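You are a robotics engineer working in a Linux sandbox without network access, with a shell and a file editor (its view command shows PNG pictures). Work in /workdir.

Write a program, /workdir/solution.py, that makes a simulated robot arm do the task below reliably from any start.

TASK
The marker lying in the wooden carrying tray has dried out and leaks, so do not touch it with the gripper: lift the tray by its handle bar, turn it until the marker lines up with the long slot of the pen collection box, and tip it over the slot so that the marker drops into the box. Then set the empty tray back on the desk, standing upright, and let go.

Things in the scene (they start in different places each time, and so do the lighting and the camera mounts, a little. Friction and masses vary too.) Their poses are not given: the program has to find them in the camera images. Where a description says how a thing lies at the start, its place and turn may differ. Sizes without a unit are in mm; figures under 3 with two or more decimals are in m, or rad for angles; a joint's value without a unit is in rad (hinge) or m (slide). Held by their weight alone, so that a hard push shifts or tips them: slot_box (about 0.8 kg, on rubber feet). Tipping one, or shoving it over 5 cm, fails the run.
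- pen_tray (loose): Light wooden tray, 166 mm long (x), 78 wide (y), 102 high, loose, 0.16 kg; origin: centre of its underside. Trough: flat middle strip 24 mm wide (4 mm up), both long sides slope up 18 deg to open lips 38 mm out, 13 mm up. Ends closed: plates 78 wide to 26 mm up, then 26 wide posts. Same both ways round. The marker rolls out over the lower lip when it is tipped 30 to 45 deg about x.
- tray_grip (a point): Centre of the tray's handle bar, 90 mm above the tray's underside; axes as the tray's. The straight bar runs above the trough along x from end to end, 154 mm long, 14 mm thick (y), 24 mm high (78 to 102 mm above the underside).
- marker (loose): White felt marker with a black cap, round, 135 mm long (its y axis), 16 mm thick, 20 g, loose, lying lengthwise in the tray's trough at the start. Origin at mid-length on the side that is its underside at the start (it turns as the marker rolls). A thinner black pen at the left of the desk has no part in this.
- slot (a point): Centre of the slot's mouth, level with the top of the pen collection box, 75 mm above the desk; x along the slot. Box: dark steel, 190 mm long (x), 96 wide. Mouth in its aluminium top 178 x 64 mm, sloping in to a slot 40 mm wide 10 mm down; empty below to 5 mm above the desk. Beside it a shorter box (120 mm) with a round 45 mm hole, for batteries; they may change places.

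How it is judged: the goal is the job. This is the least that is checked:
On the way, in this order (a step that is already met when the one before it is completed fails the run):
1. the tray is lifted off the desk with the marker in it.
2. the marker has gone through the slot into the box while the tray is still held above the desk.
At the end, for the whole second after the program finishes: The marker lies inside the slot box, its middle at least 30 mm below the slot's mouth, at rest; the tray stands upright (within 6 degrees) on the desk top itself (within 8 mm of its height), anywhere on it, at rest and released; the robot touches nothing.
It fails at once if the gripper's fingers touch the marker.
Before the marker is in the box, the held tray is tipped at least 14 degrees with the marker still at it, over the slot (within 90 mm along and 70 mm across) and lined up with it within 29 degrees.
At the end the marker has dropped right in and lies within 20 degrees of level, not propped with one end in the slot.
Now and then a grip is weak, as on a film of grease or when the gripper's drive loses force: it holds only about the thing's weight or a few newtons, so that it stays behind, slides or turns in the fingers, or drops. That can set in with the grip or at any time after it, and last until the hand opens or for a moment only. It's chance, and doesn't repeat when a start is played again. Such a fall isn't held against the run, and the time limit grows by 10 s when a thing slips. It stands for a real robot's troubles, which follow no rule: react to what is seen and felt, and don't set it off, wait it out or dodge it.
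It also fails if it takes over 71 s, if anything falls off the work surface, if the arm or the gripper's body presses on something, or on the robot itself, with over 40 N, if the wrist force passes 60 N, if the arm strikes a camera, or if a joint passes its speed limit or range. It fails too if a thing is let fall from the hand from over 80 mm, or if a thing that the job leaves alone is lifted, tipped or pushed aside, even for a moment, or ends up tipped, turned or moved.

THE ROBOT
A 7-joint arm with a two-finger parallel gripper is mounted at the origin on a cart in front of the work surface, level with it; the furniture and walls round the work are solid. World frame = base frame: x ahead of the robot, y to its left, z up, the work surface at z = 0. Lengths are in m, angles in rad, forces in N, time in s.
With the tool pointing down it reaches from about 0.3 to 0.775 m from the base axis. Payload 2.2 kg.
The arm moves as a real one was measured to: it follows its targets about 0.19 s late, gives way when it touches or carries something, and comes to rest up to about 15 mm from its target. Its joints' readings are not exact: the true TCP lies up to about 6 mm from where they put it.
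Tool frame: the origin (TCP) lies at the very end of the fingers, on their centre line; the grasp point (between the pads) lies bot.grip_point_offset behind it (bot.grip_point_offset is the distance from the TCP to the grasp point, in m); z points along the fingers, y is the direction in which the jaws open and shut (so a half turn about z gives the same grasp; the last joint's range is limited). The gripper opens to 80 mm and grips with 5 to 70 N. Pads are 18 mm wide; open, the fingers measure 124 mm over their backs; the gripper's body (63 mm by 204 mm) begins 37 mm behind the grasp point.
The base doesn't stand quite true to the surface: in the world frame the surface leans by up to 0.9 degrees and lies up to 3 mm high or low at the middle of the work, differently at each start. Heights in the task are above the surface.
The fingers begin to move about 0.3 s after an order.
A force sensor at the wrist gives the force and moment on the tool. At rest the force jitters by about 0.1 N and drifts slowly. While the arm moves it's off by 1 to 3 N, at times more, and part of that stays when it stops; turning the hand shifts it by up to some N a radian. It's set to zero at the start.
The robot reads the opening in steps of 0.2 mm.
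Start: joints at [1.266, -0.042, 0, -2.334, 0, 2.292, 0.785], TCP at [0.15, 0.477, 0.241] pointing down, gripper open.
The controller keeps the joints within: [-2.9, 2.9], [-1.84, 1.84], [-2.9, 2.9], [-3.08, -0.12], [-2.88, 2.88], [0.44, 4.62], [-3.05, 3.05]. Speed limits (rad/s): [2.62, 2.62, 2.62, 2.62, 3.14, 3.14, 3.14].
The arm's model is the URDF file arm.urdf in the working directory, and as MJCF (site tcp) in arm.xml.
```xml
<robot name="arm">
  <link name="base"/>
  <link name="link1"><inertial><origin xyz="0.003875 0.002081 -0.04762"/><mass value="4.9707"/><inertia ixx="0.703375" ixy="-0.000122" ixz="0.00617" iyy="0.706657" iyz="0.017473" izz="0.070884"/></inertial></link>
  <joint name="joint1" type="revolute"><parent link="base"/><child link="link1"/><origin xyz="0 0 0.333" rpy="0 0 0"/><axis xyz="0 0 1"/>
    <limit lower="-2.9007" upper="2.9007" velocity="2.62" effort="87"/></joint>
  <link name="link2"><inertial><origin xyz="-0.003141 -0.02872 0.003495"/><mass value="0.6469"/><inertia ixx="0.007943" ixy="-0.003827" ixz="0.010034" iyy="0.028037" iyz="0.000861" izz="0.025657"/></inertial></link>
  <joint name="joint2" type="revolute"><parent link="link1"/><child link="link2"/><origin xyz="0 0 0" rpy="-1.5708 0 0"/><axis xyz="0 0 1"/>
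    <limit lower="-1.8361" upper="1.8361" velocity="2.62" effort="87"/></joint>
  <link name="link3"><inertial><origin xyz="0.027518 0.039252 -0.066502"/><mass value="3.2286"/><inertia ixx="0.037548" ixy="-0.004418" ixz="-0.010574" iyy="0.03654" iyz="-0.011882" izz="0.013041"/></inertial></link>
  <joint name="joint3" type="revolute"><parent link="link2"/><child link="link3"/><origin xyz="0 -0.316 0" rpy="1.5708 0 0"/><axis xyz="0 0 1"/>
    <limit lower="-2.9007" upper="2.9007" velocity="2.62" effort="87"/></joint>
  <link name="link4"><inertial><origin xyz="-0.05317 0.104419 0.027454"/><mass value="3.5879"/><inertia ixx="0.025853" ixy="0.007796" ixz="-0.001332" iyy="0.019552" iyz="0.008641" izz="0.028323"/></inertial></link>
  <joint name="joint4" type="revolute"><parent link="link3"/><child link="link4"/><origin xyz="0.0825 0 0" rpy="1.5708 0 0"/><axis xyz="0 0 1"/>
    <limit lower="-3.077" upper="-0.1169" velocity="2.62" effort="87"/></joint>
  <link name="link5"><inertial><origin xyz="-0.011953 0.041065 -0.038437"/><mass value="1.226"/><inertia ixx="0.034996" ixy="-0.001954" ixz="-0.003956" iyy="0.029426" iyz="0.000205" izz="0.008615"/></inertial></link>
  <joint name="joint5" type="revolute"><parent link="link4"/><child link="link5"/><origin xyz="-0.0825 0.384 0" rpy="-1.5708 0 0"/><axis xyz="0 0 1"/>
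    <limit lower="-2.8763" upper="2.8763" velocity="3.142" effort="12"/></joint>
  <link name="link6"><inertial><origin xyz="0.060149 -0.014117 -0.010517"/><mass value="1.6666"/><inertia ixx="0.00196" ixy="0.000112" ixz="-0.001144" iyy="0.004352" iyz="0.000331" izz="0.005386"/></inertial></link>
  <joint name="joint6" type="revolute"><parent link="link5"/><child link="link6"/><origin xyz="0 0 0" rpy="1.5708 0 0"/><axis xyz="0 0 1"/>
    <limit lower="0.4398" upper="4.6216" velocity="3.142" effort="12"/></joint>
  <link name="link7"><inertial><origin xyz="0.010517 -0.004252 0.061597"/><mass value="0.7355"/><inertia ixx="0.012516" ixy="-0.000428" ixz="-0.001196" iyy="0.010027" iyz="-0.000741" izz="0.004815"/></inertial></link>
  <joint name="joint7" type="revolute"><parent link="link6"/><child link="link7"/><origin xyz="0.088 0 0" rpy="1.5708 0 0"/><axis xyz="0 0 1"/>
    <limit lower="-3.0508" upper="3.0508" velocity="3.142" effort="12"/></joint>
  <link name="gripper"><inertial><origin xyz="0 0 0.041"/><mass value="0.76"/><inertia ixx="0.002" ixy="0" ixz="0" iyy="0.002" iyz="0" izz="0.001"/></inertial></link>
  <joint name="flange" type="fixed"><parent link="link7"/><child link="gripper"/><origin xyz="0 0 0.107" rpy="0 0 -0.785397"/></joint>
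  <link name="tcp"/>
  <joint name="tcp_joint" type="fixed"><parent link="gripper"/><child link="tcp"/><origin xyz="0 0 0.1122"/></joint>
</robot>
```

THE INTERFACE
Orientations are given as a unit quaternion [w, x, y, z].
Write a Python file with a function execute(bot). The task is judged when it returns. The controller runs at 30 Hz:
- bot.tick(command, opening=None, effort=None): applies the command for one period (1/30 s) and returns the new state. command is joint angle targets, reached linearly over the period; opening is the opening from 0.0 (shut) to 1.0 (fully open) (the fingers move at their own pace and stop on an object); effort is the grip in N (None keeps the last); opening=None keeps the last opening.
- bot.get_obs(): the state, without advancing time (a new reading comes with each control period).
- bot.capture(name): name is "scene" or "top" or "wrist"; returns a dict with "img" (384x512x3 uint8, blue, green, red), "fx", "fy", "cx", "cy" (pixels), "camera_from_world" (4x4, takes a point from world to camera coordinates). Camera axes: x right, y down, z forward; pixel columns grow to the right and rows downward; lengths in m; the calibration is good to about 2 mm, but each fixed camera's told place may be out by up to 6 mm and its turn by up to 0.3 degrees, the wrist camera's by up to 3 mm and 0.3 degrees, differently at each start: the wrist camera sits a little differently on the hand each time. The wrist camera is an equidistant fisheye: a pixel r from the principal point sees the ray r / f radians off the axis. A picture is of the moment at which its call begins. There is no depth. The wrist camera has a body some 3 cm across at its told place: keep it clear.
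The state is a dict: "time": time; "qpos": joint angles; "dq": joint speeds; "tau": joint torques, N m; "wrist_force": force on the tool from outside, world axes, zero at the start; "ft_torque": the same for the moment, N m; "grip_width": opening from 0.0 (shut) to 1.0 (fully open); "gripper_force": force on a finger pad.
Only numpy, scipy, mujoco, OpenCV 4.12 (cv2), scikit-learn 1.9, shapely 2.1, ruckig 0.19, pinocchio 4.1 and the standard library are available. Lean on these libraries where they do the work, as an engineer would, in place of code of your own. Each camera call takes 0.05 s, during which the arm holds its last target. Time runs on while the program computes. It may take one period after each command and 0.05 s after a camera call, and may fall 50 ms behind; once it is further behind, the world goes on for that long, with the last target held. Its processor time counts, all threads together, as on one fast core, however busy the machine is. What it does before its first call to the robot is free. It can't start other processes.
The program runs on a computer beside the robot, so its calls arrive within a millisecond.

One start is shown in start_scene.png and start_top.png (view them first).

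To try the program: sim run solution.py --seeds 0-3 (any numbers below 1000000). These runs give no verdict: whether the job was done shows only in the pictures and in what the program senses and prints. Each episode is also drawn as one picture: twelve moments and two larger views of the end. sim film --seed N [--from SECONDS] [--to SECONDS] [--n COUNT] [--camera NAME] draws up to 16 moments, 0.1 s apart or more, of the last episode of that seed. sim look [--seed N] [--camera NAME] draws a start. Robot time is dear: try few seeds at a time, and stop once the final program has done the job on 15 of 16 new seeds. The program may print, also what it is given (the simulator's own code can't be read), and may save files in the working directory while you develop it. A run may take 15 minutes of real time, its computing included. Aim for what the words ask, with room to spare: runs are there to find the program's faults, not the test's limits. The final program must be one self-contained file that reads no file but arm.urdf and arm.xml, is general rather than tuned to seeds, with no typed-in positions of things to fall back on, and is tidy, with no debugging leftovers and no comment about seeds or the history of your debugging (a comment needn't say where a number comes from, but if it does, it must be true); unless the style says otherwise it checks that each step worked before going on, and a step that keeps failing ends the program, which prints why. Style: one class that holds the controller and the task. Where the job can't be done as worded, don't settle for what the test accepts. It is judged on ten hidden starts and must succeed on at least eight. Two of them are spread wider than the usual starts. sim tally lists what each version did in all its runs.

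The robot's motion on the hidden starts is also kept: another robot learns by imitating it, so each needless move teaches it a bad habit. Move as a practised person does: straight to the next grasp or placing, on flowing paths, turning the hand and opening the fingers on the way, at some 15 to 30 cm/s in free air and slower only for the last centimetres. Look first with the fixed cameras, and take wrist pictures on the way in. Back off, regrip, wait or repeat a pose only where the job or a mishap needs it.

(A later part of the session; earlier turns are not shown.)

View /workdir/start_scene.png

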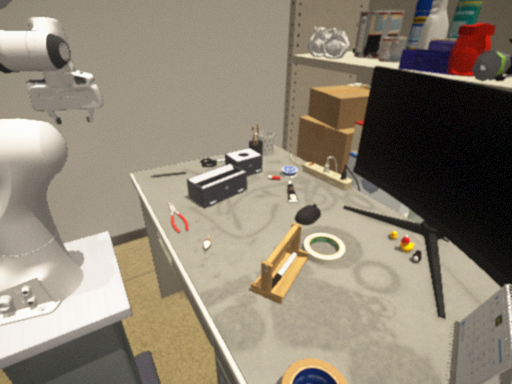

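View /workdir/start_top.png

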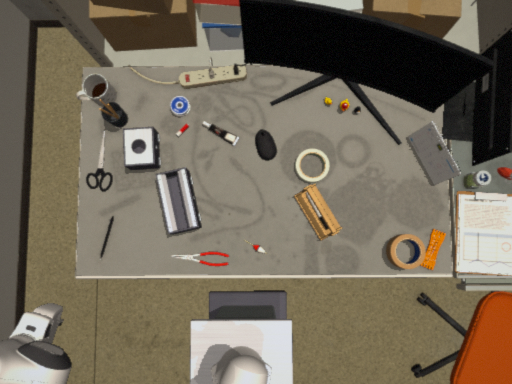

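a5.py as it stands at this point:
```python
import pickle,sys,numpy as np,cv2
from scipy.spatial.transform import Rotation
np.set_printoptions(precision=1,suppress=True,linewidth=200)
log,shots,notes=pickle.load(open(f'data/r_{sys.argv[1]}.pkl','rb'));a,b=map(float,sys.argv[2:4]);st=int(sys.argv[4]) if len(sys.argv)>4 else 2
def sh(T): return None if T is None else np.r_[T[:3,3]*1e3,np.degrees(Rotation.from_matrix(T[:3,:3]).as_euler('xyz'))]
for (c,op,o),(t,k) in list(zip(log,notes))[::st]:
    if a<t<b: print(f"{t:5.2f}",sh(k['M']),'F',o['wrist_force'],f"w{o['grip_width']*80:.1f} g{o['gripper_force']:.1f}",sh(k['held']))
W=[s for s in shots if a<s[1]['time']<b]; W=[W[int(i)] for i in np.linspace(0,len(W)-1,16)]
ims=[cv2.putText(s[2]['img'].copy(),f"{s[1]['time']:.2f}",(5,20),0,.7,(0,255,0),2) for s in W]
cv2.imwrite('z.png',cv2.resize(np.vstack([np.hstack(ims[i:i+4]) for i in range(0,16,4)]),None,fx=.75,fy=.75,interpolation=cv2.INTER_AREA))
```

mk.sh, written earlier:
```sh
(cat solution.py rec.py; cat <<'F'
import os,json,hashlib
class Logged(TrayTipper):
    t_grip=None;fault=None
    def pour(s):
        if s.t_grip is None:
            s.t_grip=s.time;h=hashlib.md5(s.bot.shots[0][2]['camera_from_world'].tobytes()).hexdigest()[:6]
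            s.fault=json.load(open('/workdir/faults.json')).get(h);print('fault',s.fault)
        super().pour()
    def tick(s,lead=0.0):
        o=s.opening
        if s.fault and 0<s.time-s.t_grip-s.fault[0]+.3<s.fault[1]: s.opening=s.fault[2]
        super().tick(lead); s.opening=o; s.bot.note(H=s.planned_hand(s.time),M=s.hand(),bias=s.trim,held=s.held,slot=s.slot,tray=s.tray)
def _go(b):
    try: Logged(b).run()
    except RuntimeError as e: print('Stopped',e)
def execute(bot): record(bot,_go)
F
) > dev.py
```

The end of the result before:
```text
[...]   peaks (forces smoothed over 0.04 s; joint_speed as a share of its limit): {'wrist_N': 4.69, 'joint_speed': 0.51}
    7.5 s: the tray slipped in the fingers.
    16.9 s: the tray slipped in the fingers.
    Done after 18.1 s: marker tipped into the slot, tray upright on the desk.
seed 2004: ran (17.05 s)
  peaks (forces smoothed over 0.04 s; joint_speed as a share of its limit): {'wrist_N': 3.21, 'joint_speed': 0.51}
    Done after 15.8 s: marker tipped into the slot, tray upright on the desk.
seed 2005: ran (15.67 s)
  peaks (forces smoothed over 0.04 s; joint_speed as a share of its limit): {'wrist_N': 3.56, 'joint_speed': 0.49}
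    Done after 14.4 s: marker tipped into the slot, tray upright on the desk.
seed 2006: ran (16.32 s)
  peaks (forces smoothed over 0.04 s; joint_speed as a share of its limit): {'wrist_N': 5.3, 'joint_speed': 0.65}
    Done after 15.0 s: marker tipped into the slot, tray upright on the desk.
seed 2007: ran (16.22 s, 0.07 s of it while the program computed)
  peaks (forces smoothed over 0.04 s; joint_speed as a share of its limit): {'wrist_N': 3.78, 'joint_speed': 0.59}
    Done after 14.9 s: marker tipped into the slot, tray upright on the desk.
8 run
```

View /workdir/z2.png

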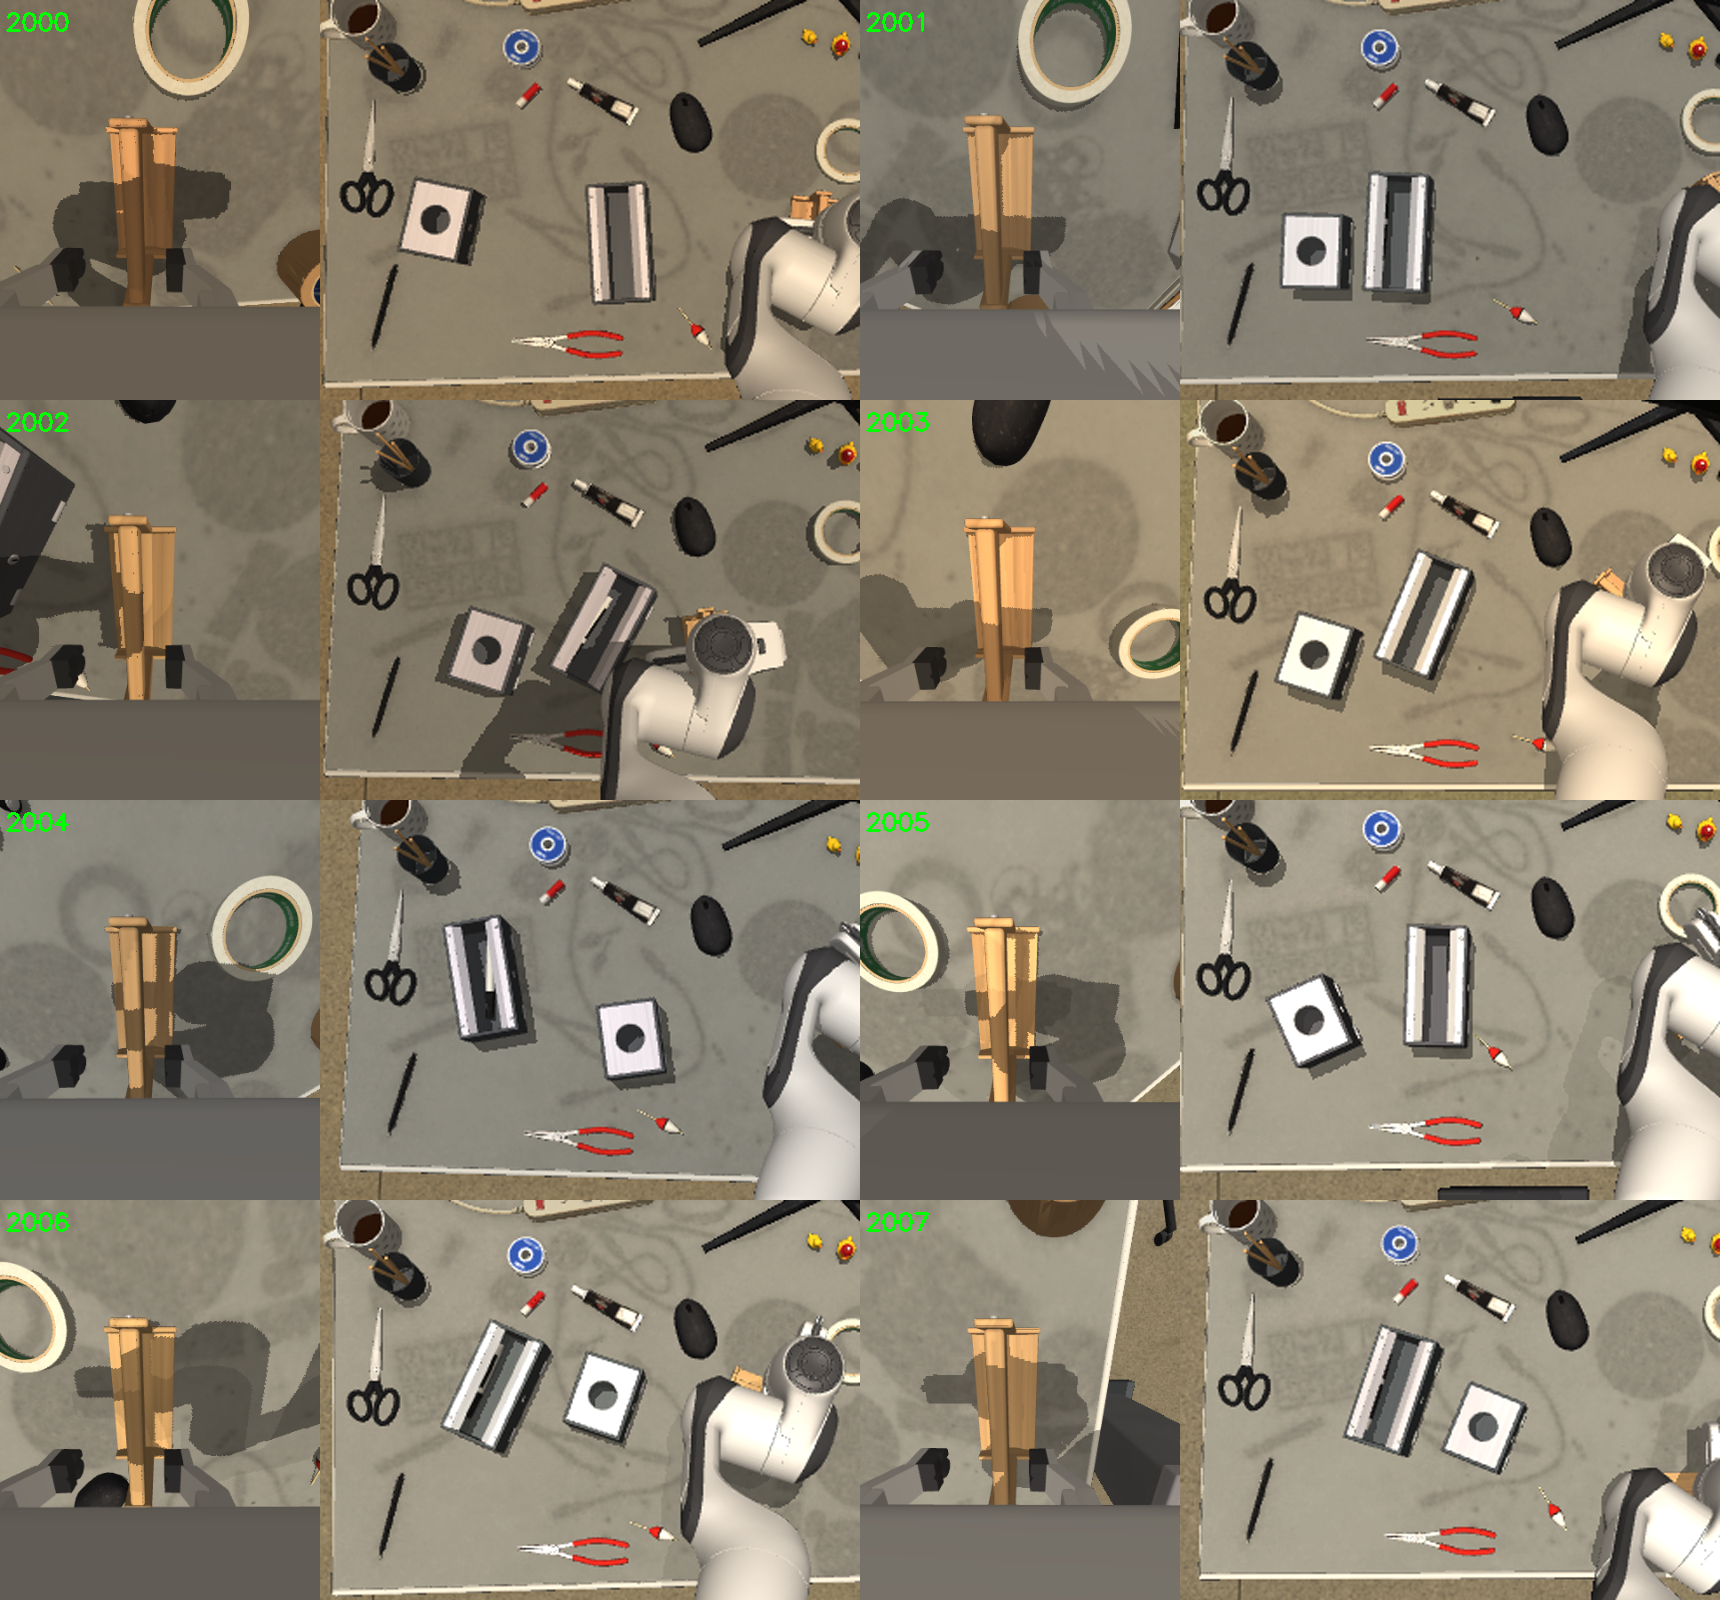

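```bash
cd /workdir; for a in "2000 7.6 11.4" "2003 4.8 7.8" "2003 12 17.2" "2005 8.3 10.8" "2002 3.5 12.5"; do set -- $a; sim film --seed $1 --from $2 --to $3 --n 16 --camera wrist; done; ls -t pics | head -5
```

```text
picture: /workdir/pics/part_0_2000.png
picture: /workdir/pics/part_1_2003.png
picture: /workdir/pics/part_2_2003.png
picture: /workdir/pics/part_3_2005.png
picture: /workdir/pics/part_4_2002.png
part_4_2002.png
part_3_2005.png
part_2_2003.png
part_1_2003.png
part_0_2000.png
```

View /workdir/pics/part_0_2000.png

View /workdir/pics/part_1_2003.png

View /workdir/pics/part_2_2003.png

View /workdir/pics/part_3_2005.png

View /workdir/pics/part_4_2002.png

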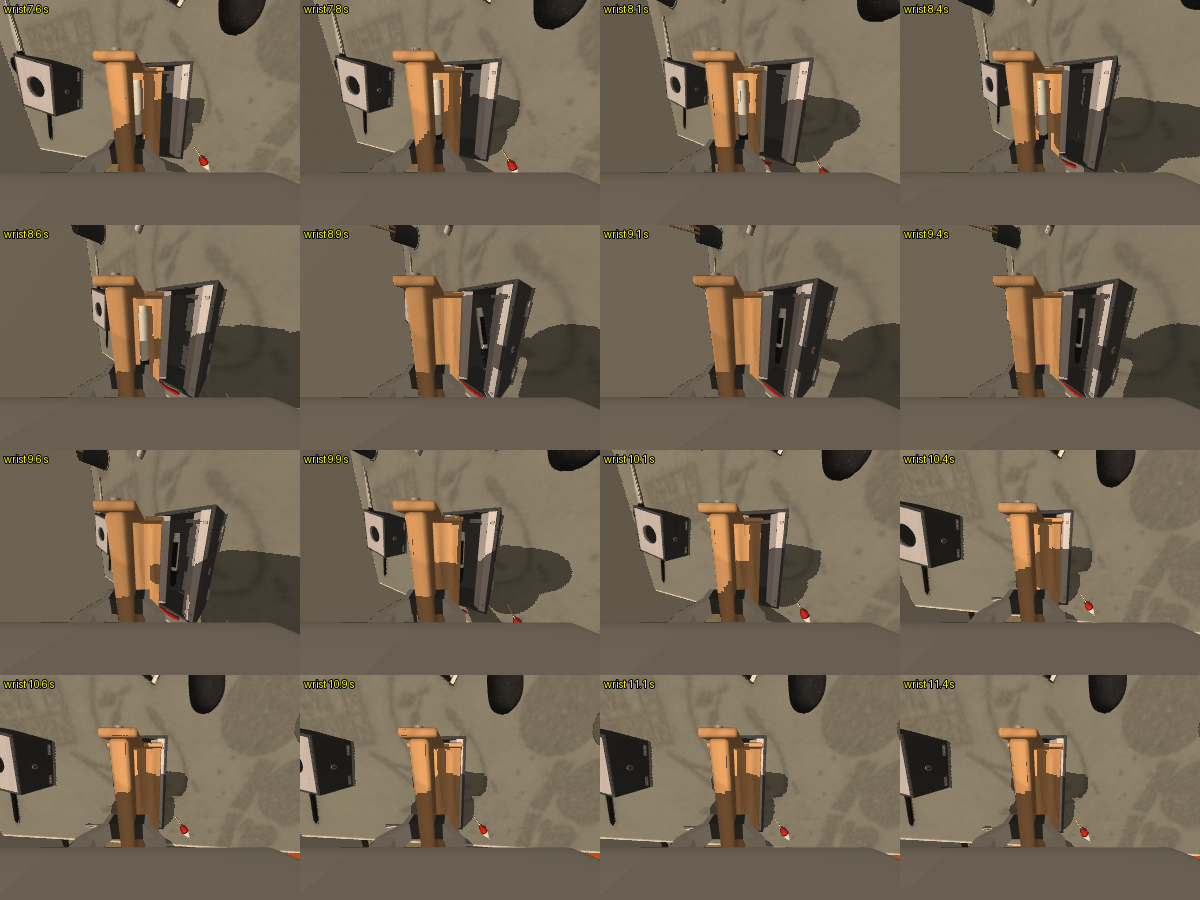

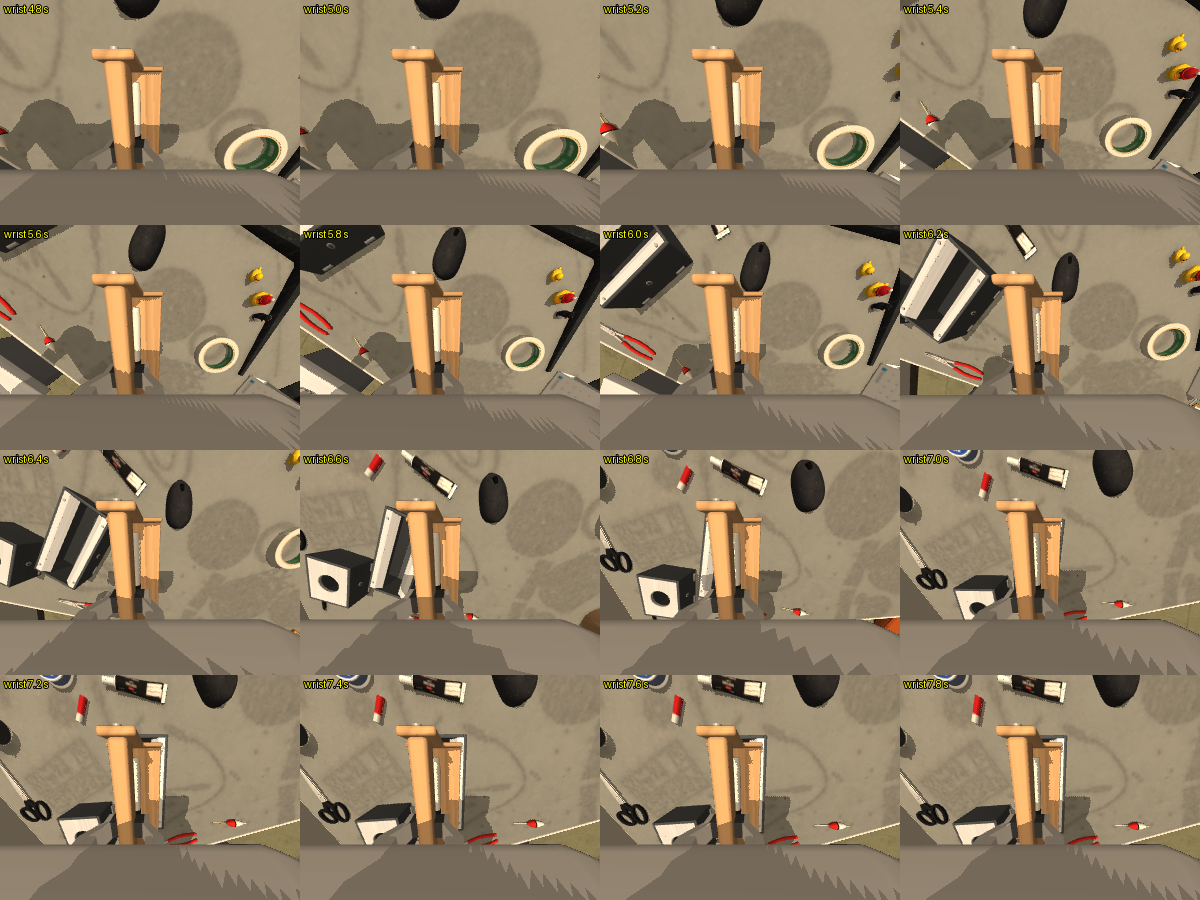

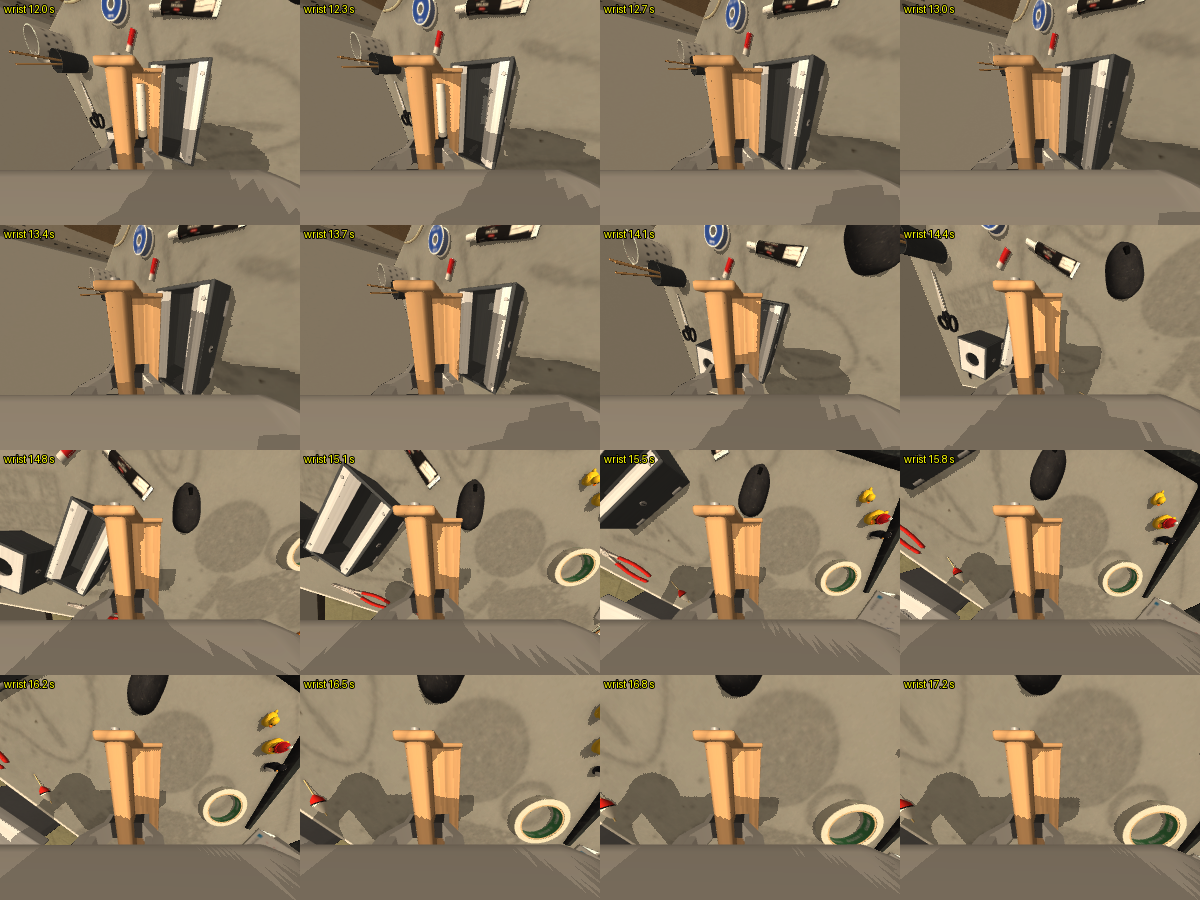

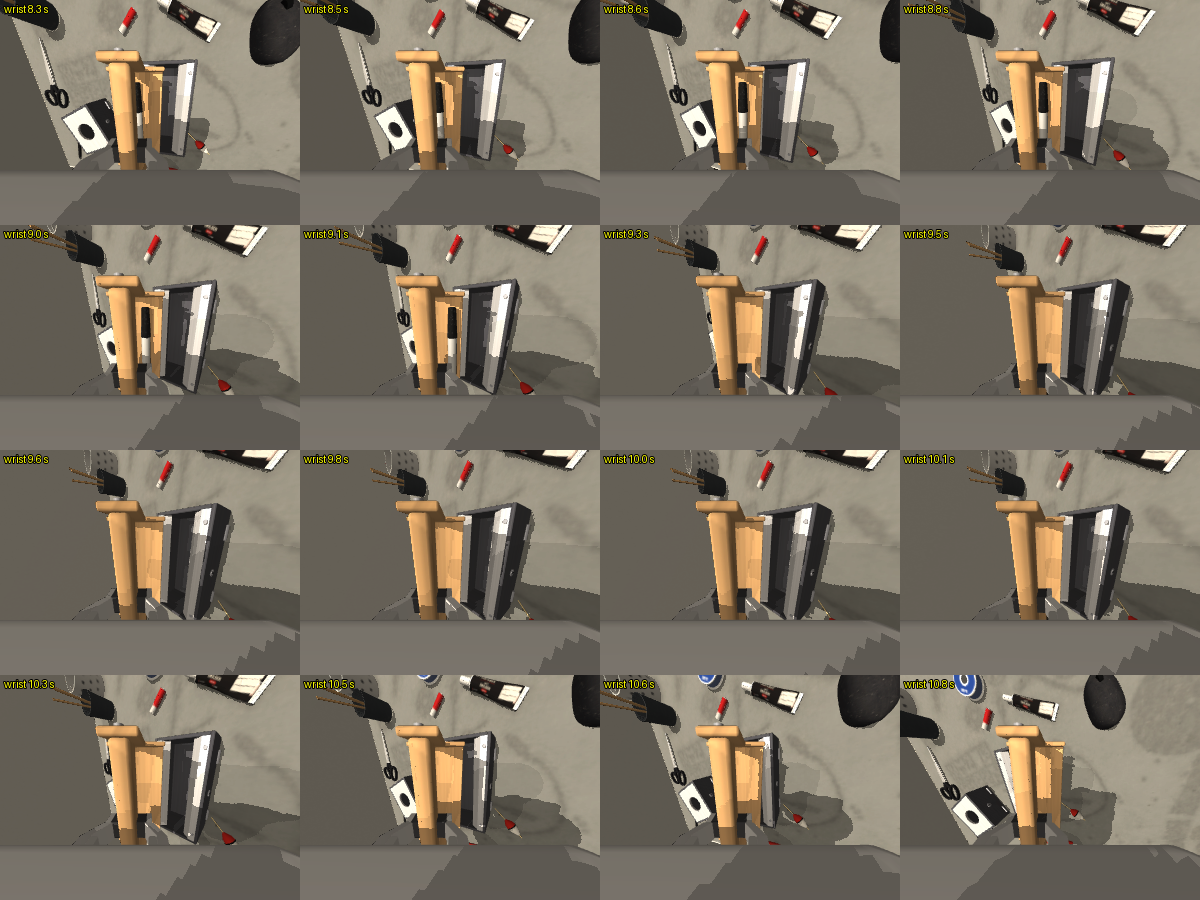

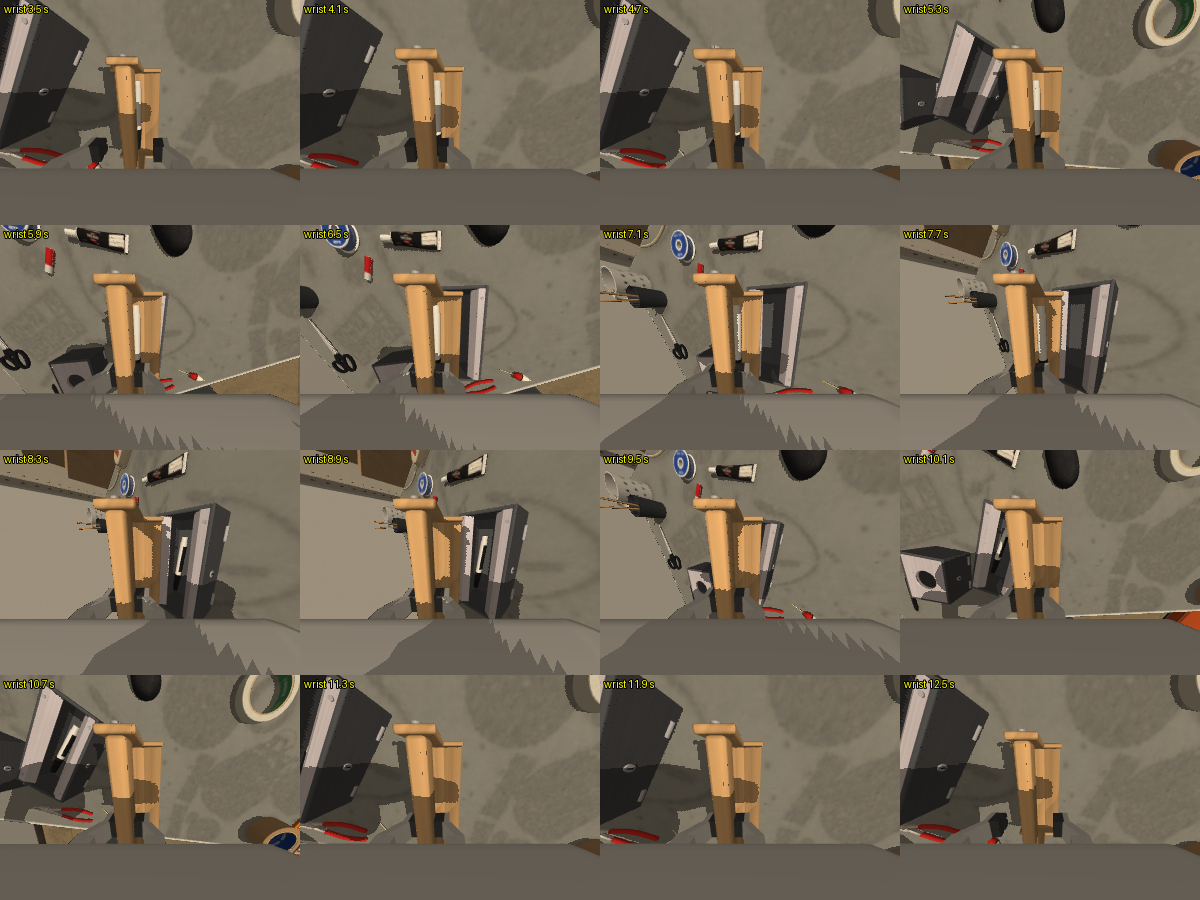

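```bash
cd /workdir; echo '{}' > faults.json; sh mk.sh; sim run dev.py --seeds 2002-2003 | tee o.txt; for h in $(awk '/ log /{print $2}' o.txt); do python3 a5.py $h 3.2 30 4 | cut -c1-150; echo; done
```

```text
seed 2002: ran (14.23 s)
  peaks (forces smoothed over 0.04 s; joint_speed as a share of its limit): {'wrist_N': 8.83, 'joint_speed': 0.51}
  printed:
    fault None
    Done after 12.9 s: marker tipped into the slot, tray upright on the desk.
    log a15ba5
seed 2003: ran (15.68 s)
  peaks (forces smoothed over 0.04 s; joint_speed as a share of its limit): {'wrist_N': 3.77, 'joint_speed': 0.51}
  printed:
    fault None
    Done after 14.4 s: marker tipped into the slot, tray upright on the desk.
    log effa01
seed 2002 drawn, picture: /workdir/pics/film_48_2002.png
seed 2003 drawn, picture: /workdir/pics/film_48_2003.png
2 run
 3.35 [ 478.6 -118.   117.1   -0.    -0.     8.3] F [ 1.3  0.6 -0.2] w50.1 g0.0 None
 3.48 [ 478.3 -117.9   99.6    0.     0.     8.3] F [-0.4  0.7  0.2] w50.1 g0.0 None
 3.62 [ 477.7 -117.5   86.1   -0.    -0.     8.3] F [-0.6 -0.3 -0.8] w50.1 g0.0 None
 3.75 [ 477.5 -116.8   79.    -0.    -0.     8.4] F [ 0.1 -0.2 -0.8] w50.1 g0.0 None
 3.88 [ 477.3 -116.4   77.5    0.     0.     8.5] F [-0.1 -0.2  0.2] w43.8 g0.0 None
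 4.02 [ 477.4 -116.4   77.5    0.     0.     8.5] F [ 0.1 -0.1  0.1] w31.0 g0.0 None
 4.15 [ 477.4 -116.4   77.5    0.     0.     8.5] F [ 0.  -0.3  0.1] w17.8 g0.0 None
 4.33 [ 477.5 -116.2   77.5    0.     0.     8.5] F [-0.3 -0.4 -1.6] w13.6 g45.0 [  0.7   1.1 -79.   -0.4   1.1   0.3]
 4.52 [ 477.9 -116.2   78.2   -0.    -0.     8.5] F [ 0.3 -0.  -2.9] w13.6 g45.0 [  0.7   1.1 -79.   -0.4   1.1   0.3]
 4.70 [ 479.1 -116.4   94.4   -0.    -0.1    8.5] F [-0.2  0.5 -3.4] w13.6 g45.0 [  0.7   1.1 -79.   -0.4   1.1   0.3]
 4.83 [ 480.  -116.6  121.    -0.1   -0.2    8.5] F [-0.1  0.  -1.7] w13.6 g45.0 [  0.7   1.1 -79.   -0.4   1.1   0.3]
 5.02 [ 479.1 -115.6  160.     0.1   -0.6    8.3] F [-0.3 -0.7 -0.3] w13.6 g45.0 [  0.7   1.1 -79.   -0.4   1.1   0.3]
 5.15 [ 479.5 -109.2  176.4    0.3   -1.     7.6] F [-0.1 -0.8 -0.2] w13.6 g45.0 [  0.7   1.1 -79.   -0.4   1.1   0.3]
 5.33 [486.8 -81.  180.4   0.3  -1.1   3.2] F [-0.3 -0.6 -1.8] w13.6 g45.0 [  0.7   1.1 -79.   -0.4   1.1   0.3]
 5.47 [497.9 -50.9 178.9   0.5  -1.1  -2.8] F [ 0.  -0.2 -2.8] w13.6 g45.0 [  0.7   1.1 -79.   -0.4   1.1   0.3]
 5.65 [516.4  -6.1 175.5   0.5  -1.2 -12.2] F [ 0.1 -0.7 -4. ] w13.6 g45.0 [  0.7   1.1 -79.   -0.4   1.1   0.3]
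 5.83 [529.4  40.9 175.6   0.4  -1.  -21. ] F [-0.4 -0.6 -2.2] w13.6 g45.0 [  0.7   1.1 -79.   -0.4   1.1   0.3]
 5.97 [536.3  68.7 176.5   0.5  -1.  -25.4] F [ 0.9  0.2 -2. ] w13.6 g45.0 [  0.7   1.1 -79.   -0.4   1.1   0.3]
 6.15 [540.4  85.3 175.4   0.6  -1.  -28.4] F [-0.   0.5 -2.5] w13.6 g45.0 [  0.7   1.1 -79.   -0.4   1.1   0.3]
 6.28 [540.8  86.4 173.5   1.3  -1.  -28.8] F [ 0.3 -0.2 -1.7] w13.6 g45.0 [  0.7   1.1 -79.   -0.4   1.1   0.3]
 6.47 [541.9  87.6 170.    4.6  -1.  -28.7] F [ 0.4  0.6 -2.5] w13.6 g45.0 [  0.7   1.1 -79.   -0.4   1.1   0.3]
 6.60 [541.5  87.2 169.6   7.8  -0.9 -28.7] F [ 0.6  0.7 -2.7] w13.6 g45.0 [  0.7   1.1 -79.   -0.4   1.1   0.3]
 6.78 [540.3  85.4 172.7  12.5  -0.9 -28.7] F [ 0.2 -0.4 -2.6] w13.6 g45.0 [  0.7   1.1 -79.   -0.4   1.1   0.3]
 6.97 [539.9  86.6 174.6  17.4  -0.9 -28.6] F [ 1.1  0.  -2.3] w13.6 g45.0 [  0.7   1.1 -79.   -0.4   1.1   0.3]
 7.10 [539.6  86.7 174.5  20.6  -0.8 -28.5] F [ 0.2  0.4 -1.7] w13.6 g45.0 [  0.7   1.1 -79.   -0.4   1.1   0.3]
 7.28 [538.8  82.9 174.5  25.2  -0.8 -28.6] F [ 0.7  0.9 -2. ] w13.6 g45.0 [  0.7   1.1 -79.   -0.4   1.1   0.3]
 7.47 [536.2  77.1 174.6  29.8  -0.9 -28.6] F [-0.1 -0.5 -2.1] w13.6 g45.0 [  0.7   1.1 -79.   -0.4   1.1   0.3]
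 7.65 [532.7  72.  173.9  34.5  -0.8 -28.5] F [-0.   0.2 -2.7] w13.6 g45.0 [  0.7   1.1 -79.   -0.4   1.1   0.3]
 7.83 [529.5  65.9 172.6  39.1  -0.7 -28.5] F [ 0.3 -0.1 -2.3] w13.6 g45.0 [  0.7   1.1 -79.   -0.4   1.1   0.3]
 8.02 [526.1  59.6 172.   43.8  -0.7 -28.6] F [ 0.4 -0.2 -1.4] w13.6 g45.0 [  0.7   1.1 -79.   -0.4   1.1   0.3]
 8.20 [524.   55.2 170.8  47.6  -0.8 -28.6] F [ 0.3  0.2 -2.5] w13.6 g45.0 [  0.7   1.1 -79.   -0.4   1.1   0.3]
 8.38 [523.6  53.5 169.8  49.2  -0.7 -28.6] F [ 0.2  0.1 -2.1] w13.6 g45.0 [  0.7   1.1 -79.   -0.4   1.1   0.3]
 8.62 [523.6  53.3 170.   49.3  -0.7 -28.6] F [-0.2 -0.4 -2.5] w13.6 g45.0 [  0.7   1.1 -79.   -0.4   1.1   0.3]
 8.75 [523.8  54.2 173.5  48.7  -0.6 -28.5] F [-0.2  0.4 -1.9] w13.6 g45.0 [  0.7   1.1 -79.   -0.4   1.1   0.3]
 8.93 [524.9  58.8 182.2  44.9  -0.4 -28.4] F [-0.9  0.7 -2.4] w13.6 g45.0 [  0.7   1.1 -79.   -0.4   1.1   0.3]
 9.12 [528.1  60.7 186.1  38.1  -0.4 -27.4] F [ 0.6  0.4 -2. ] w13.6 g45.0 [  0.7   1.1 -79.   -0.4   1.1   0.3]
 9.25 [529.9  55.9 187.8  33.1  -0.3 -25.7] F [-0.2  1.3 -2.5] w13.6 g45.0 [  0.7   1.1 -79.   -0.4   1.1   0.3]
 9.43 [528.7  40.  188.5  25.3  -0.3 -21.7] F [-0.5 -0.7 -2.6] w13.6 g45.0 [  0.7   1.1 -79.   -0.4   1.1   0.3]
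 9.57 [526.4  28.4 188.5  20.2  -0.3 -18.7] F [ 0.1 -0.4 -1.3] w13.6 g45.0 [  0.7   1.1 -79.   -0.4   1.1   0.3]
 9.75 [521.4  11.6 186.7  12.9  -0.2 -14.5] F [ 1.6  1.  -1.5] w13.6 g45.0 [  0.7   1.1 -79.   -0.4   1.1   0.3]
 9.88 [517.3  -0.3 184.3   7.7  -0.1 -11.5] F [ 0.4  0.6 -2.5] w13.6 g45.0 [  0.7   1.1 -79.   -0.4   1.1   0.3]
10.07 [511.4 -19.9 180.2   2.3  -0.1  -7.3] F [ 1.   1.1 -2.4] w13.6 g45.0 [  0.7   1.1 -79.   -0.4   1.1   0.3]
10.25 [502.2 -44.2 177.4   0.2   0.3  -3. ] F [-0.1  1.5 -1.4] w13.6 g45.0 [  0.7   1.1 -79.   -0.4   1.1   0.3]
10.38 [495.6 -63.6 178.1   0.    0.2  -0. ] F [-0.1 -0.1 -1.5] w13.6 g45.0 [  0.7   1.1 -79.   -0.4   1.1   0.3]
10.57 [486.2 -89.9 179.3   0.1   0.2   4.3] F [ 0.  -1.3 -2.8] w13.6 g45.0 [  0.7   1.1 -79.   -0.4   1.1   0.3]
10.70 [ 480.8 -104.7  179.2    0.1    0.3    6.6] F [ 0.6 -0.3 -2.2] w13.6 g45.0 [  0.7   1.1 -79.   -0.4   1.1   0.3]
10.88 [ 478.5 -115.2  172.4   -0.    -0.1    8.2] F [-0.4 -0.  -0.7] w13.6 g45.0 [  0.7   1.1 -79.   -0.4   1.1   0.3]
11.02 [ 478.2 -116.3  153.9   -0.    -0.     8.4] F [ 0.4 -0.  -1.2] w13.6 g45.0 [  0.7   1.1 -79.   -0.4   1.1   0.3]
11.20 [ 478.3 -116.3  117.3    0.     0.     8.4] F [ 0.7  0.2 -3.5] w13.6 g45.0 [  0.7   1.1 -79.   -0.4   1.1   0.3]
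11.38 [ 478.2 -116.3   92.1   -0.    -0.1    8.4] F [ 0.2 -0.3 -3.6] w13.6 g45.0 [  0.7   1.1 -79.   -0.4   1.1   0.3]
11.52 [ 477.6 -116.2   83.8   -0.    -0.     8.4] F [ 0.3 -0.6 -1.8] w13.6 g45.0 [  0.7   1.1 -79.   -0.4   1.1   0.3]
11.65 [ 477.2 -116.    78.4   -0.    -0.     8.4] F [-0.3 -0.2 -2.1] w13.6 g45.0 [  0.7   1.1 -79.   -0.4   1.1   0.3]
11.78 [ 477.4 -116.    77.6   -0.    -0.1    8.4] F [ 0.4  0.3 -1.3] w13.6 g45.0 None
11.92 [ 477.4 -116.    77.5   -0.    -0.1    8.4] F [-0.1  0.7  0.9] w13.6 g45.0 None
12.05 [ 477.4 -116.    77.5   -0.    -0.1    8.4] F [ 0.1 -0.3 -0.1] w17.0 g0.0 None
12.18 [ 477.2 -116.    77.1   -0.    -0.     8.4] F [ 0.2 -0.3  0. ] w29.2 g0.0 None
12.32 [ 477.3 -116.    77.4   -0.    -0.1    8.4] F [-0.1 -0.  -0.6] w42.4 g0.0 None
12.45 [ 478.3 -116.2   85.2   -0.1   -0.2    8.4] F [ 0.5  0.2 -1.3] w49.5 g0.0 None
12.58 [ 478.7 -116.4  104.7   -0.    -0.1    8.4] F [-0.4 -0.7 -0.2] w49.9 g0.0 None
12.72 [ 478.5 -116.3  125.3   -0.    -0.     8.4] F [ 0.3 -0.1  0.3] w50.1 g0.0 None
12.85 [ 478.2 -116.2  135.5   -0.    -0.     8.4] F [-0.  -0.2  1. ] w50.1 g0.0 None

 3.38 [ 561.1 -213.5  176.1   -0.    -0.    48.1] F [ 0.6 -0.7  0.6] w50.1 g0.0 None
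 3.57 [ 566.7 -224.9  149.1    0.     0.    47.5] F [ 0.9 -0.5  0.2] w50.1 g0.0 None
 3.70 [ 567.4 -225.1  131.6    0.1    0.    47.5] F [-0.2 -0.2 -0. ] w50.1 g0.0 None
 3.88 [ 568.1 -225.1  107.5   -0.    -0.    47.5] F [ 0.  -0.2 -0.4] w50.1 g0.0 None
 4.02 [ 567.8 -224.4   91.2   -0.    -0.    47.6] F [ 0.3 -0.7 -0.4] w50.1 g0.0 None
 4.15 [ 567.5 -223.4   79.    -0.    -0.    47.7] F [-0.1  0.5 -0.6] w50.1 g0.0 None
 4.28 [ 567.2 -222.7   73.3    0.     0.    47.7] F [ 0.  -0.2 -0.7] w50.1 g0.0 None
 4.42 [ 567.1 -222.6   72.8    0.1    0.    47.7] F [-0.  -0.1 -0.2] w40.7 g0.0 None
 4.55 [ 567.1 -222.6   72.8    0.1    0.    47.7] F [ 0.2 -0.2 -0.2] w27.8 g0.0 None
 4.68 [ 567.1 -222.7   72.9    0.1    0.    47.7] F [ 0.4 -0.2 -0.5] w14.6 g0.1 None
 4.92 [ 567.3 -222.7   73.     0.     0.    47.7] F [ 0.1 -0.1 -1.7] w13.6 g45.0 [  0.6   1.2 -77.3  -0.3   0.7   0.4]
 5.05 [ 567.9 -222.7   74.4   -0.1   -0.    47.7] F [ 0.   0.3 -3. ] w13.6 g45.0 [  0.6   1.2 -77.3  -0.3   0.7   0.4]
 5.23 [ 569.1 -222.9   94.5   -0.1   -0.    47.8] F [-0.4  1.4 -3.2] w13.6 g45.0 [  0.6   1.2 -77.3  -0.3   0.7   0.4]
 5.37 [ 569.5 -223.1  122.9   -0.1   -0.    48.1] F [-0.2  0.2 -2.4] w13.6 g45.0 [  0.6   1.2 -77.3  -0.3   0.7   0.4]
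 5.55 [ 569.3 -222.4  162.7    0.    -0.2   48.1] F [ 0.2 -0.2 -0.6] w13.6 g45.0 [  0.6   1.2 -77.3  -0.3   0.7   0.4]
 5.68 [ 568.9 -215.4  177.9    0.1   -0.5   46.8] F [ 0.5 -1.7 -0.6] w13.6 g45.0 [  0.6   1.2 -77.3  -0.3   0.7   0.4]
 5.87 [ 567.5 -183.2  180.     0.3   -0.4   41.4] F [ 0.9 -0.8 -2.4] w13.6 g45.0 [  0.6   1.2 -77.3  -0.3   0.7   0.4]
 6.05 [ 567.8 -131.7  179.3    0.2   -0.5   31.9] F [ 0.1  1.1 -2.3] w13.6 g45.0 [  0.6   1.2 -77.3  -0.3   0.7   0.4]
 6.18 [567.8 -93.  179.8   0.2  -0.5  25.2] F [ 0.9 -1.2 -2.3] w13.6 g45.0 [  0.6   1.2 -77.3  -0.3   0.7   0.4]
 6.37 [567.6 -39.3 180.4   0.3  -0.6  14.8] F [-0.1  1.  -2.3] w13.6 g45.0 [  0.6   1.2 -77.3  -0.3   0.7   0.4]
 6.50 [567.8  -1.7 180.3   0.4  -0.5   8. ] F [ 1.1  0.2 -2.6] w13.6 g45.0 [  0.6   1.2 -77.3  -0.3   0.7   0.4]
 6.68 [567.9  50.9 180.5   0.5  -0.5  -1.9] F [ 0.7 -0.2 -1.5] w13.6 g45.0 [  0.6   1.2 -77.3  -0.3   0.7   0.4]
 6.82 [570.5  86.3 178.1   0.4  -0.6  -9.4] F [ 1.8 -0.9 -2.4] w13.6 g45.0 [  0.6   1.2 -77.3  -0.3   0.7   0.4]
 7.00 [575.9 127.7 171.    0.4  -0.6 -18.5] F [ 0.7  1.4 -2.3] w13.6 g45.0 [  0.6   1.2 -77.3  -0.3   0.7   0.4]
 7.18 [576.2 147.2 168.    0.5  -0.6 -22.4] F [ 0.4  0.9 -2.2] w13.6 g45.0 [  0.6   1.2 -77.3  -0.3   0.7   0.4]
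 7.32 [576.5 149.3 166.8   1.1  -0.7 -22.9] F [ 0.8  0.1 -2.2] w13.6 g45.0 [  0.6   1.2 -77.3  -0.3   0.7   0.4]
 7.50 [577.5 150.7 162.6   4.4  -0.6 -22.9] F [ 0.6  0.7 -2.2] w13.6 g45.0 [  0.6   1.2 -77.3  -0.3   0.7   0.4]
 7.63 [577.2 150.5 161.2   7.5  -0.6 -22.9] F [ 0.9  1.1 -2.9] w13.6 g45.0 [  0.6   1.2 -77.3  -0.3   0.7   0.4]
 7.82 [577.1 150.1 164.4  12.4  -0.6 -23.1] F [ 0.5 -0.5 -2. ] w13.6 g45.0 [  0.6   1.2 -77.3  -0.3   0.7   0.4]
 7.95 [576.9 150.8 166.5  15.9  -0.5 -23.2] F [ 0.7 -0.5 -2.1] w13.6 g45.0 [  0.6   1.2 -77.3  -0.3   0.7   0.4]
 8.18 [576.3 151.3 166.6  22.1  -0.4 -23.1] F [ 0.8  0.7 -2.2] w13.6 g45.0 [  0.6   1.2 -77.3  -0.3   0.7   0.4]
 8.37 [575.5 146.3 166.9  26.8  -0.5 -23.1] F [ 1.1 -0.1 -1.5] w13.6 g45.0 [  0.6   1.2 -77.3  -0.3   0.7   0.4]
 8.55 [572.9 140.2 166.9  31.6  -0.5 -23.1] F [ 1.  -0.3 -1.6] w13.6 g45.0 [  0.6   1.2 -77.3  -0.3   0.7   0.4]
 8.73 [570.  134.6 165.6  36.4  -0.4 -23.1] F [ 0.5  0.8 -1.3] w13.6 g45.0 [  0.6   1.2 -77.3  -0.3   0.7   0.4]
 8.92 [567.2 127.9 164.2  41.2  -0.4 -23.1] F [ 0.3  0.1 -1.4] w13.6 g45.0 [  0.6   1.2 -77.3  -0.3   0.7   0.4]
 9.10 [564.6 121.6 164.1  45.7  -0.4 -23.1] F [ 0.9 -0.4 -2.6] w13.6 g45.0 [  0.6   1.2 -77.3  -0.3   0.7   0.4]
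 9.28 [563.3 118.3 163.3  48.5  -0.4 -23.1] F [ 0.2 -0.2 -2.3] w13.6 g45.0 [  0.6   1.2 -77.3  -0.3   0.7   0.4]
 9.47 [563.2 117.7 162.9  49.2  -0.4 -23.1] F [ 0.3 -0.3 -1.7] w13.6 g45.0 [  0.6   1.2 -77.3  -0.3   0.7   0.4]
 9.65 [563.2 117.8 163.2  49.1  -0.4 -23.1] F [ 0.3 -0.4 -2.7] w13.6 g45.0 [  0.6   1.2 -77.3  -0.3   0.7   0.4]
 9.83 [563.5 119.7 171.2  47.   -0.1 -22.9] F [-0.1 -0.9 -1.6] w13.6 g45.0 [  0.6   1.2 -77.3  -0.3   0.7   0.4]
 9.97 [565.5 124.  178.   43.4  -0.1 -22.8] F [ 0.2  1.  -1. ] w13.6 g45.0 [  0.6   1.2 -77.3  -0.3   0.7   0.4]
10.15 [571.3 122.9 182.7  36.2  -0.1 -20.8] F [ 1.   0.9 -1.2] w13.6 g45.0 [  0.6   1.2 -77.3  -0.3   0.7   0.4]
10.28 [575.7 113.3 184.2  30.8  -0.3 -17.8] F [-1.   0.9 -1.1] w13.6 g45.0 [  0.6   1.2 -77.3  -0.3   0.7   0.4]
10.47 [580.3  88.9 183.3  22.6  -0.1 -11.5] F [ 2.5 -0.5 -1.9] w13.6 g45.0 [  0.6   1.2 -77.3  -0.3   0.7   0.4]
10.60 [582.4  70.3 181.8  17.3  -0.1  -6.9] F [ 1.3 -0.4 -1.8] w13.6 g45.0 [  0.6   1.2 -77.3  -0.3   0.7   0.4]
10.78 [582.4  45.2 179.4   9.7  -0.   -0.5] F [ 2.9 -0.8 -1.5] w13.6 g45.0 [  0.6   1.2 -77.3  -0.3   0.7   0.4]
10.97 [580.7  18.2 176.6   3.3   0.1   6. ] F [ 0.3  1.2 -1.2] w13.6 g45.0 [  0.6   1.2 -77.3  -0.3   0.7   0.4]
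11.10 [578.9  -4.7 174.1   0.9   0.2  10.5] F [ 1.   1.3 -1.9] w13.6 g45.0 [  0.6   1.2 -77.3  -0.3   0.7   0.4]
11.28 [576.4 -41.2 173.    0.1   0.1  17.1] F [ 2.8  0.4 -2.3] w13.6 g45.0 [  0.6   1.2 -77.3  -0.3   0.7   0.4]
11.42 [574.2 -68.2 173.3   0.1   0.1  21.6] F [-0.5  0.4 -2.1] w13.6 g45.0 [  0.6   1.2 -77.3  -0.3   0.7   0.4]
11.60 [ 572.1 -105.9  175.1   -0.1   -0.2   28.1] F [ 0.2 -0.3 -2.6] w13.6 g45.0 [  0.6   1.2 -77.3  -0.3   0.7   0.4]
11.73 [ 570.8 -133.   175.    -0.1   -0.2   32.8] F [ 0.6  0.8 -2.1] w13.6 g45.0 [  0.6   1.2 -77.3  -0.3   0.7   0.4]
11.92 [ 569.1 -171.7  173.8    0.    -0.1   39.2] F [-0.2  0.2 -1.9] w13.6 g45.0 [  0.6   1.2 -77.3  -0.3   0.7   0.4]
12.10 [ 568.1 -204.3  173.7    0.    -0.1   44.7] F [ 0.2 -0.2 -1.5] w13.6 g45.0 [  0.6   1.2 -77.3  -0.3   0.7   0.4]
12.23 [ 567.4 -217.8  172.4   -0.    -0.1   46.9] F [ 0.4 -0.6 -0.7] w13.6 g45.0 [  0.6   1.2 -77.3  -0.3   0.7   0.4]
12.42 [ 567.  -222.4  153.1    0.1   -0.    47.6] F [ 0.4  1.3 -0.8] w13.6 g45.0 [  0.6   1.2 -77.3  -0.3   0.7   0.4]
12.55 [ 567.5 -222.6  127.1    0.1   -0.    47.6] F [ 0.  -0.  -1.2] w13.6 g45.0 [  0.6   1.2 -77.3  -0.3   0.7   0.4]
12.73 [ 567.5 -222.6   94.2    0.1   -0.    47.6] F [-0.8  0.2 -3.7] w13.6 g45.0 [  0.6   1.2 -77.3  -0.3   0.7   0.4]
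12.87 [ 566.8 -222.4   82.2    0.1   -0.    47.6] F [-0.1  0.8 -2.8] w13.6 g45.0 [  0.6   1.2 -77.3  -0.3   0.7   0.4]
13.00 [ 566.5 -222.2   76.4    0.1   -0.    47.6] F [-0.1  0.3 -1.3] w13.6 g45.0 [  0.6   1.2 -77.3  -0.3   0.7   0.4]
13.13 [ 566.4 -222.2   73.1    0.1   -0.    47.6] F [ 0.1  0.5 -0.7] w13.6 g45.0 [  0.6   1.2 -77.3  -0.3   0.7   0.4]
13.27 [ 566.6 -222.3   73.2    0.    -0.    47.6] F [-0.6  0.8 -0.5] w13.6 g45.0 None
13.40 [ 566.6 -222.3   73.1    0.    -0.    47.6] F [-0.1  0.5 -0.1] w13.6 g45.0 None
13.53 [ 566.5 -222.2   73.     0.1   -0.    47.6] F [-0.1  0.4 -0.1] w19.7 g0.0 None
13.67 [ 566.4 -222.2   72.8    0.1   -0.    47.6] F [-0.1  0.2 -0.3] w32.4 g0.0 None
13.80 [ 566.8 -222.4   73.8   -0.    -0.1   47.6] F [ 0.4  0.2 -0.7] w45.6 g0.0 None
13.93 [ 567.7 -222.7   84.2   -0.1   -0.1   47.6] F [-0.2  0.8 -1.6] w49.7 g0.0 None
14.07 [ 568.1 -222.8  105.5    0.    -0.1   47.6] F [0.2 0.6 0.9] w50.1 g0.0 None
14.20 [ 568.  -222.8  125.5    0.    -0.1   47.6] F [0.  0.2 1.3] w50.1 g0.0 None
14.33 [ 568.  -222.8  133.8   -0.    -0.1   47.6] F [0.5 0.1 0.6] w50.1 g0.0 None
```

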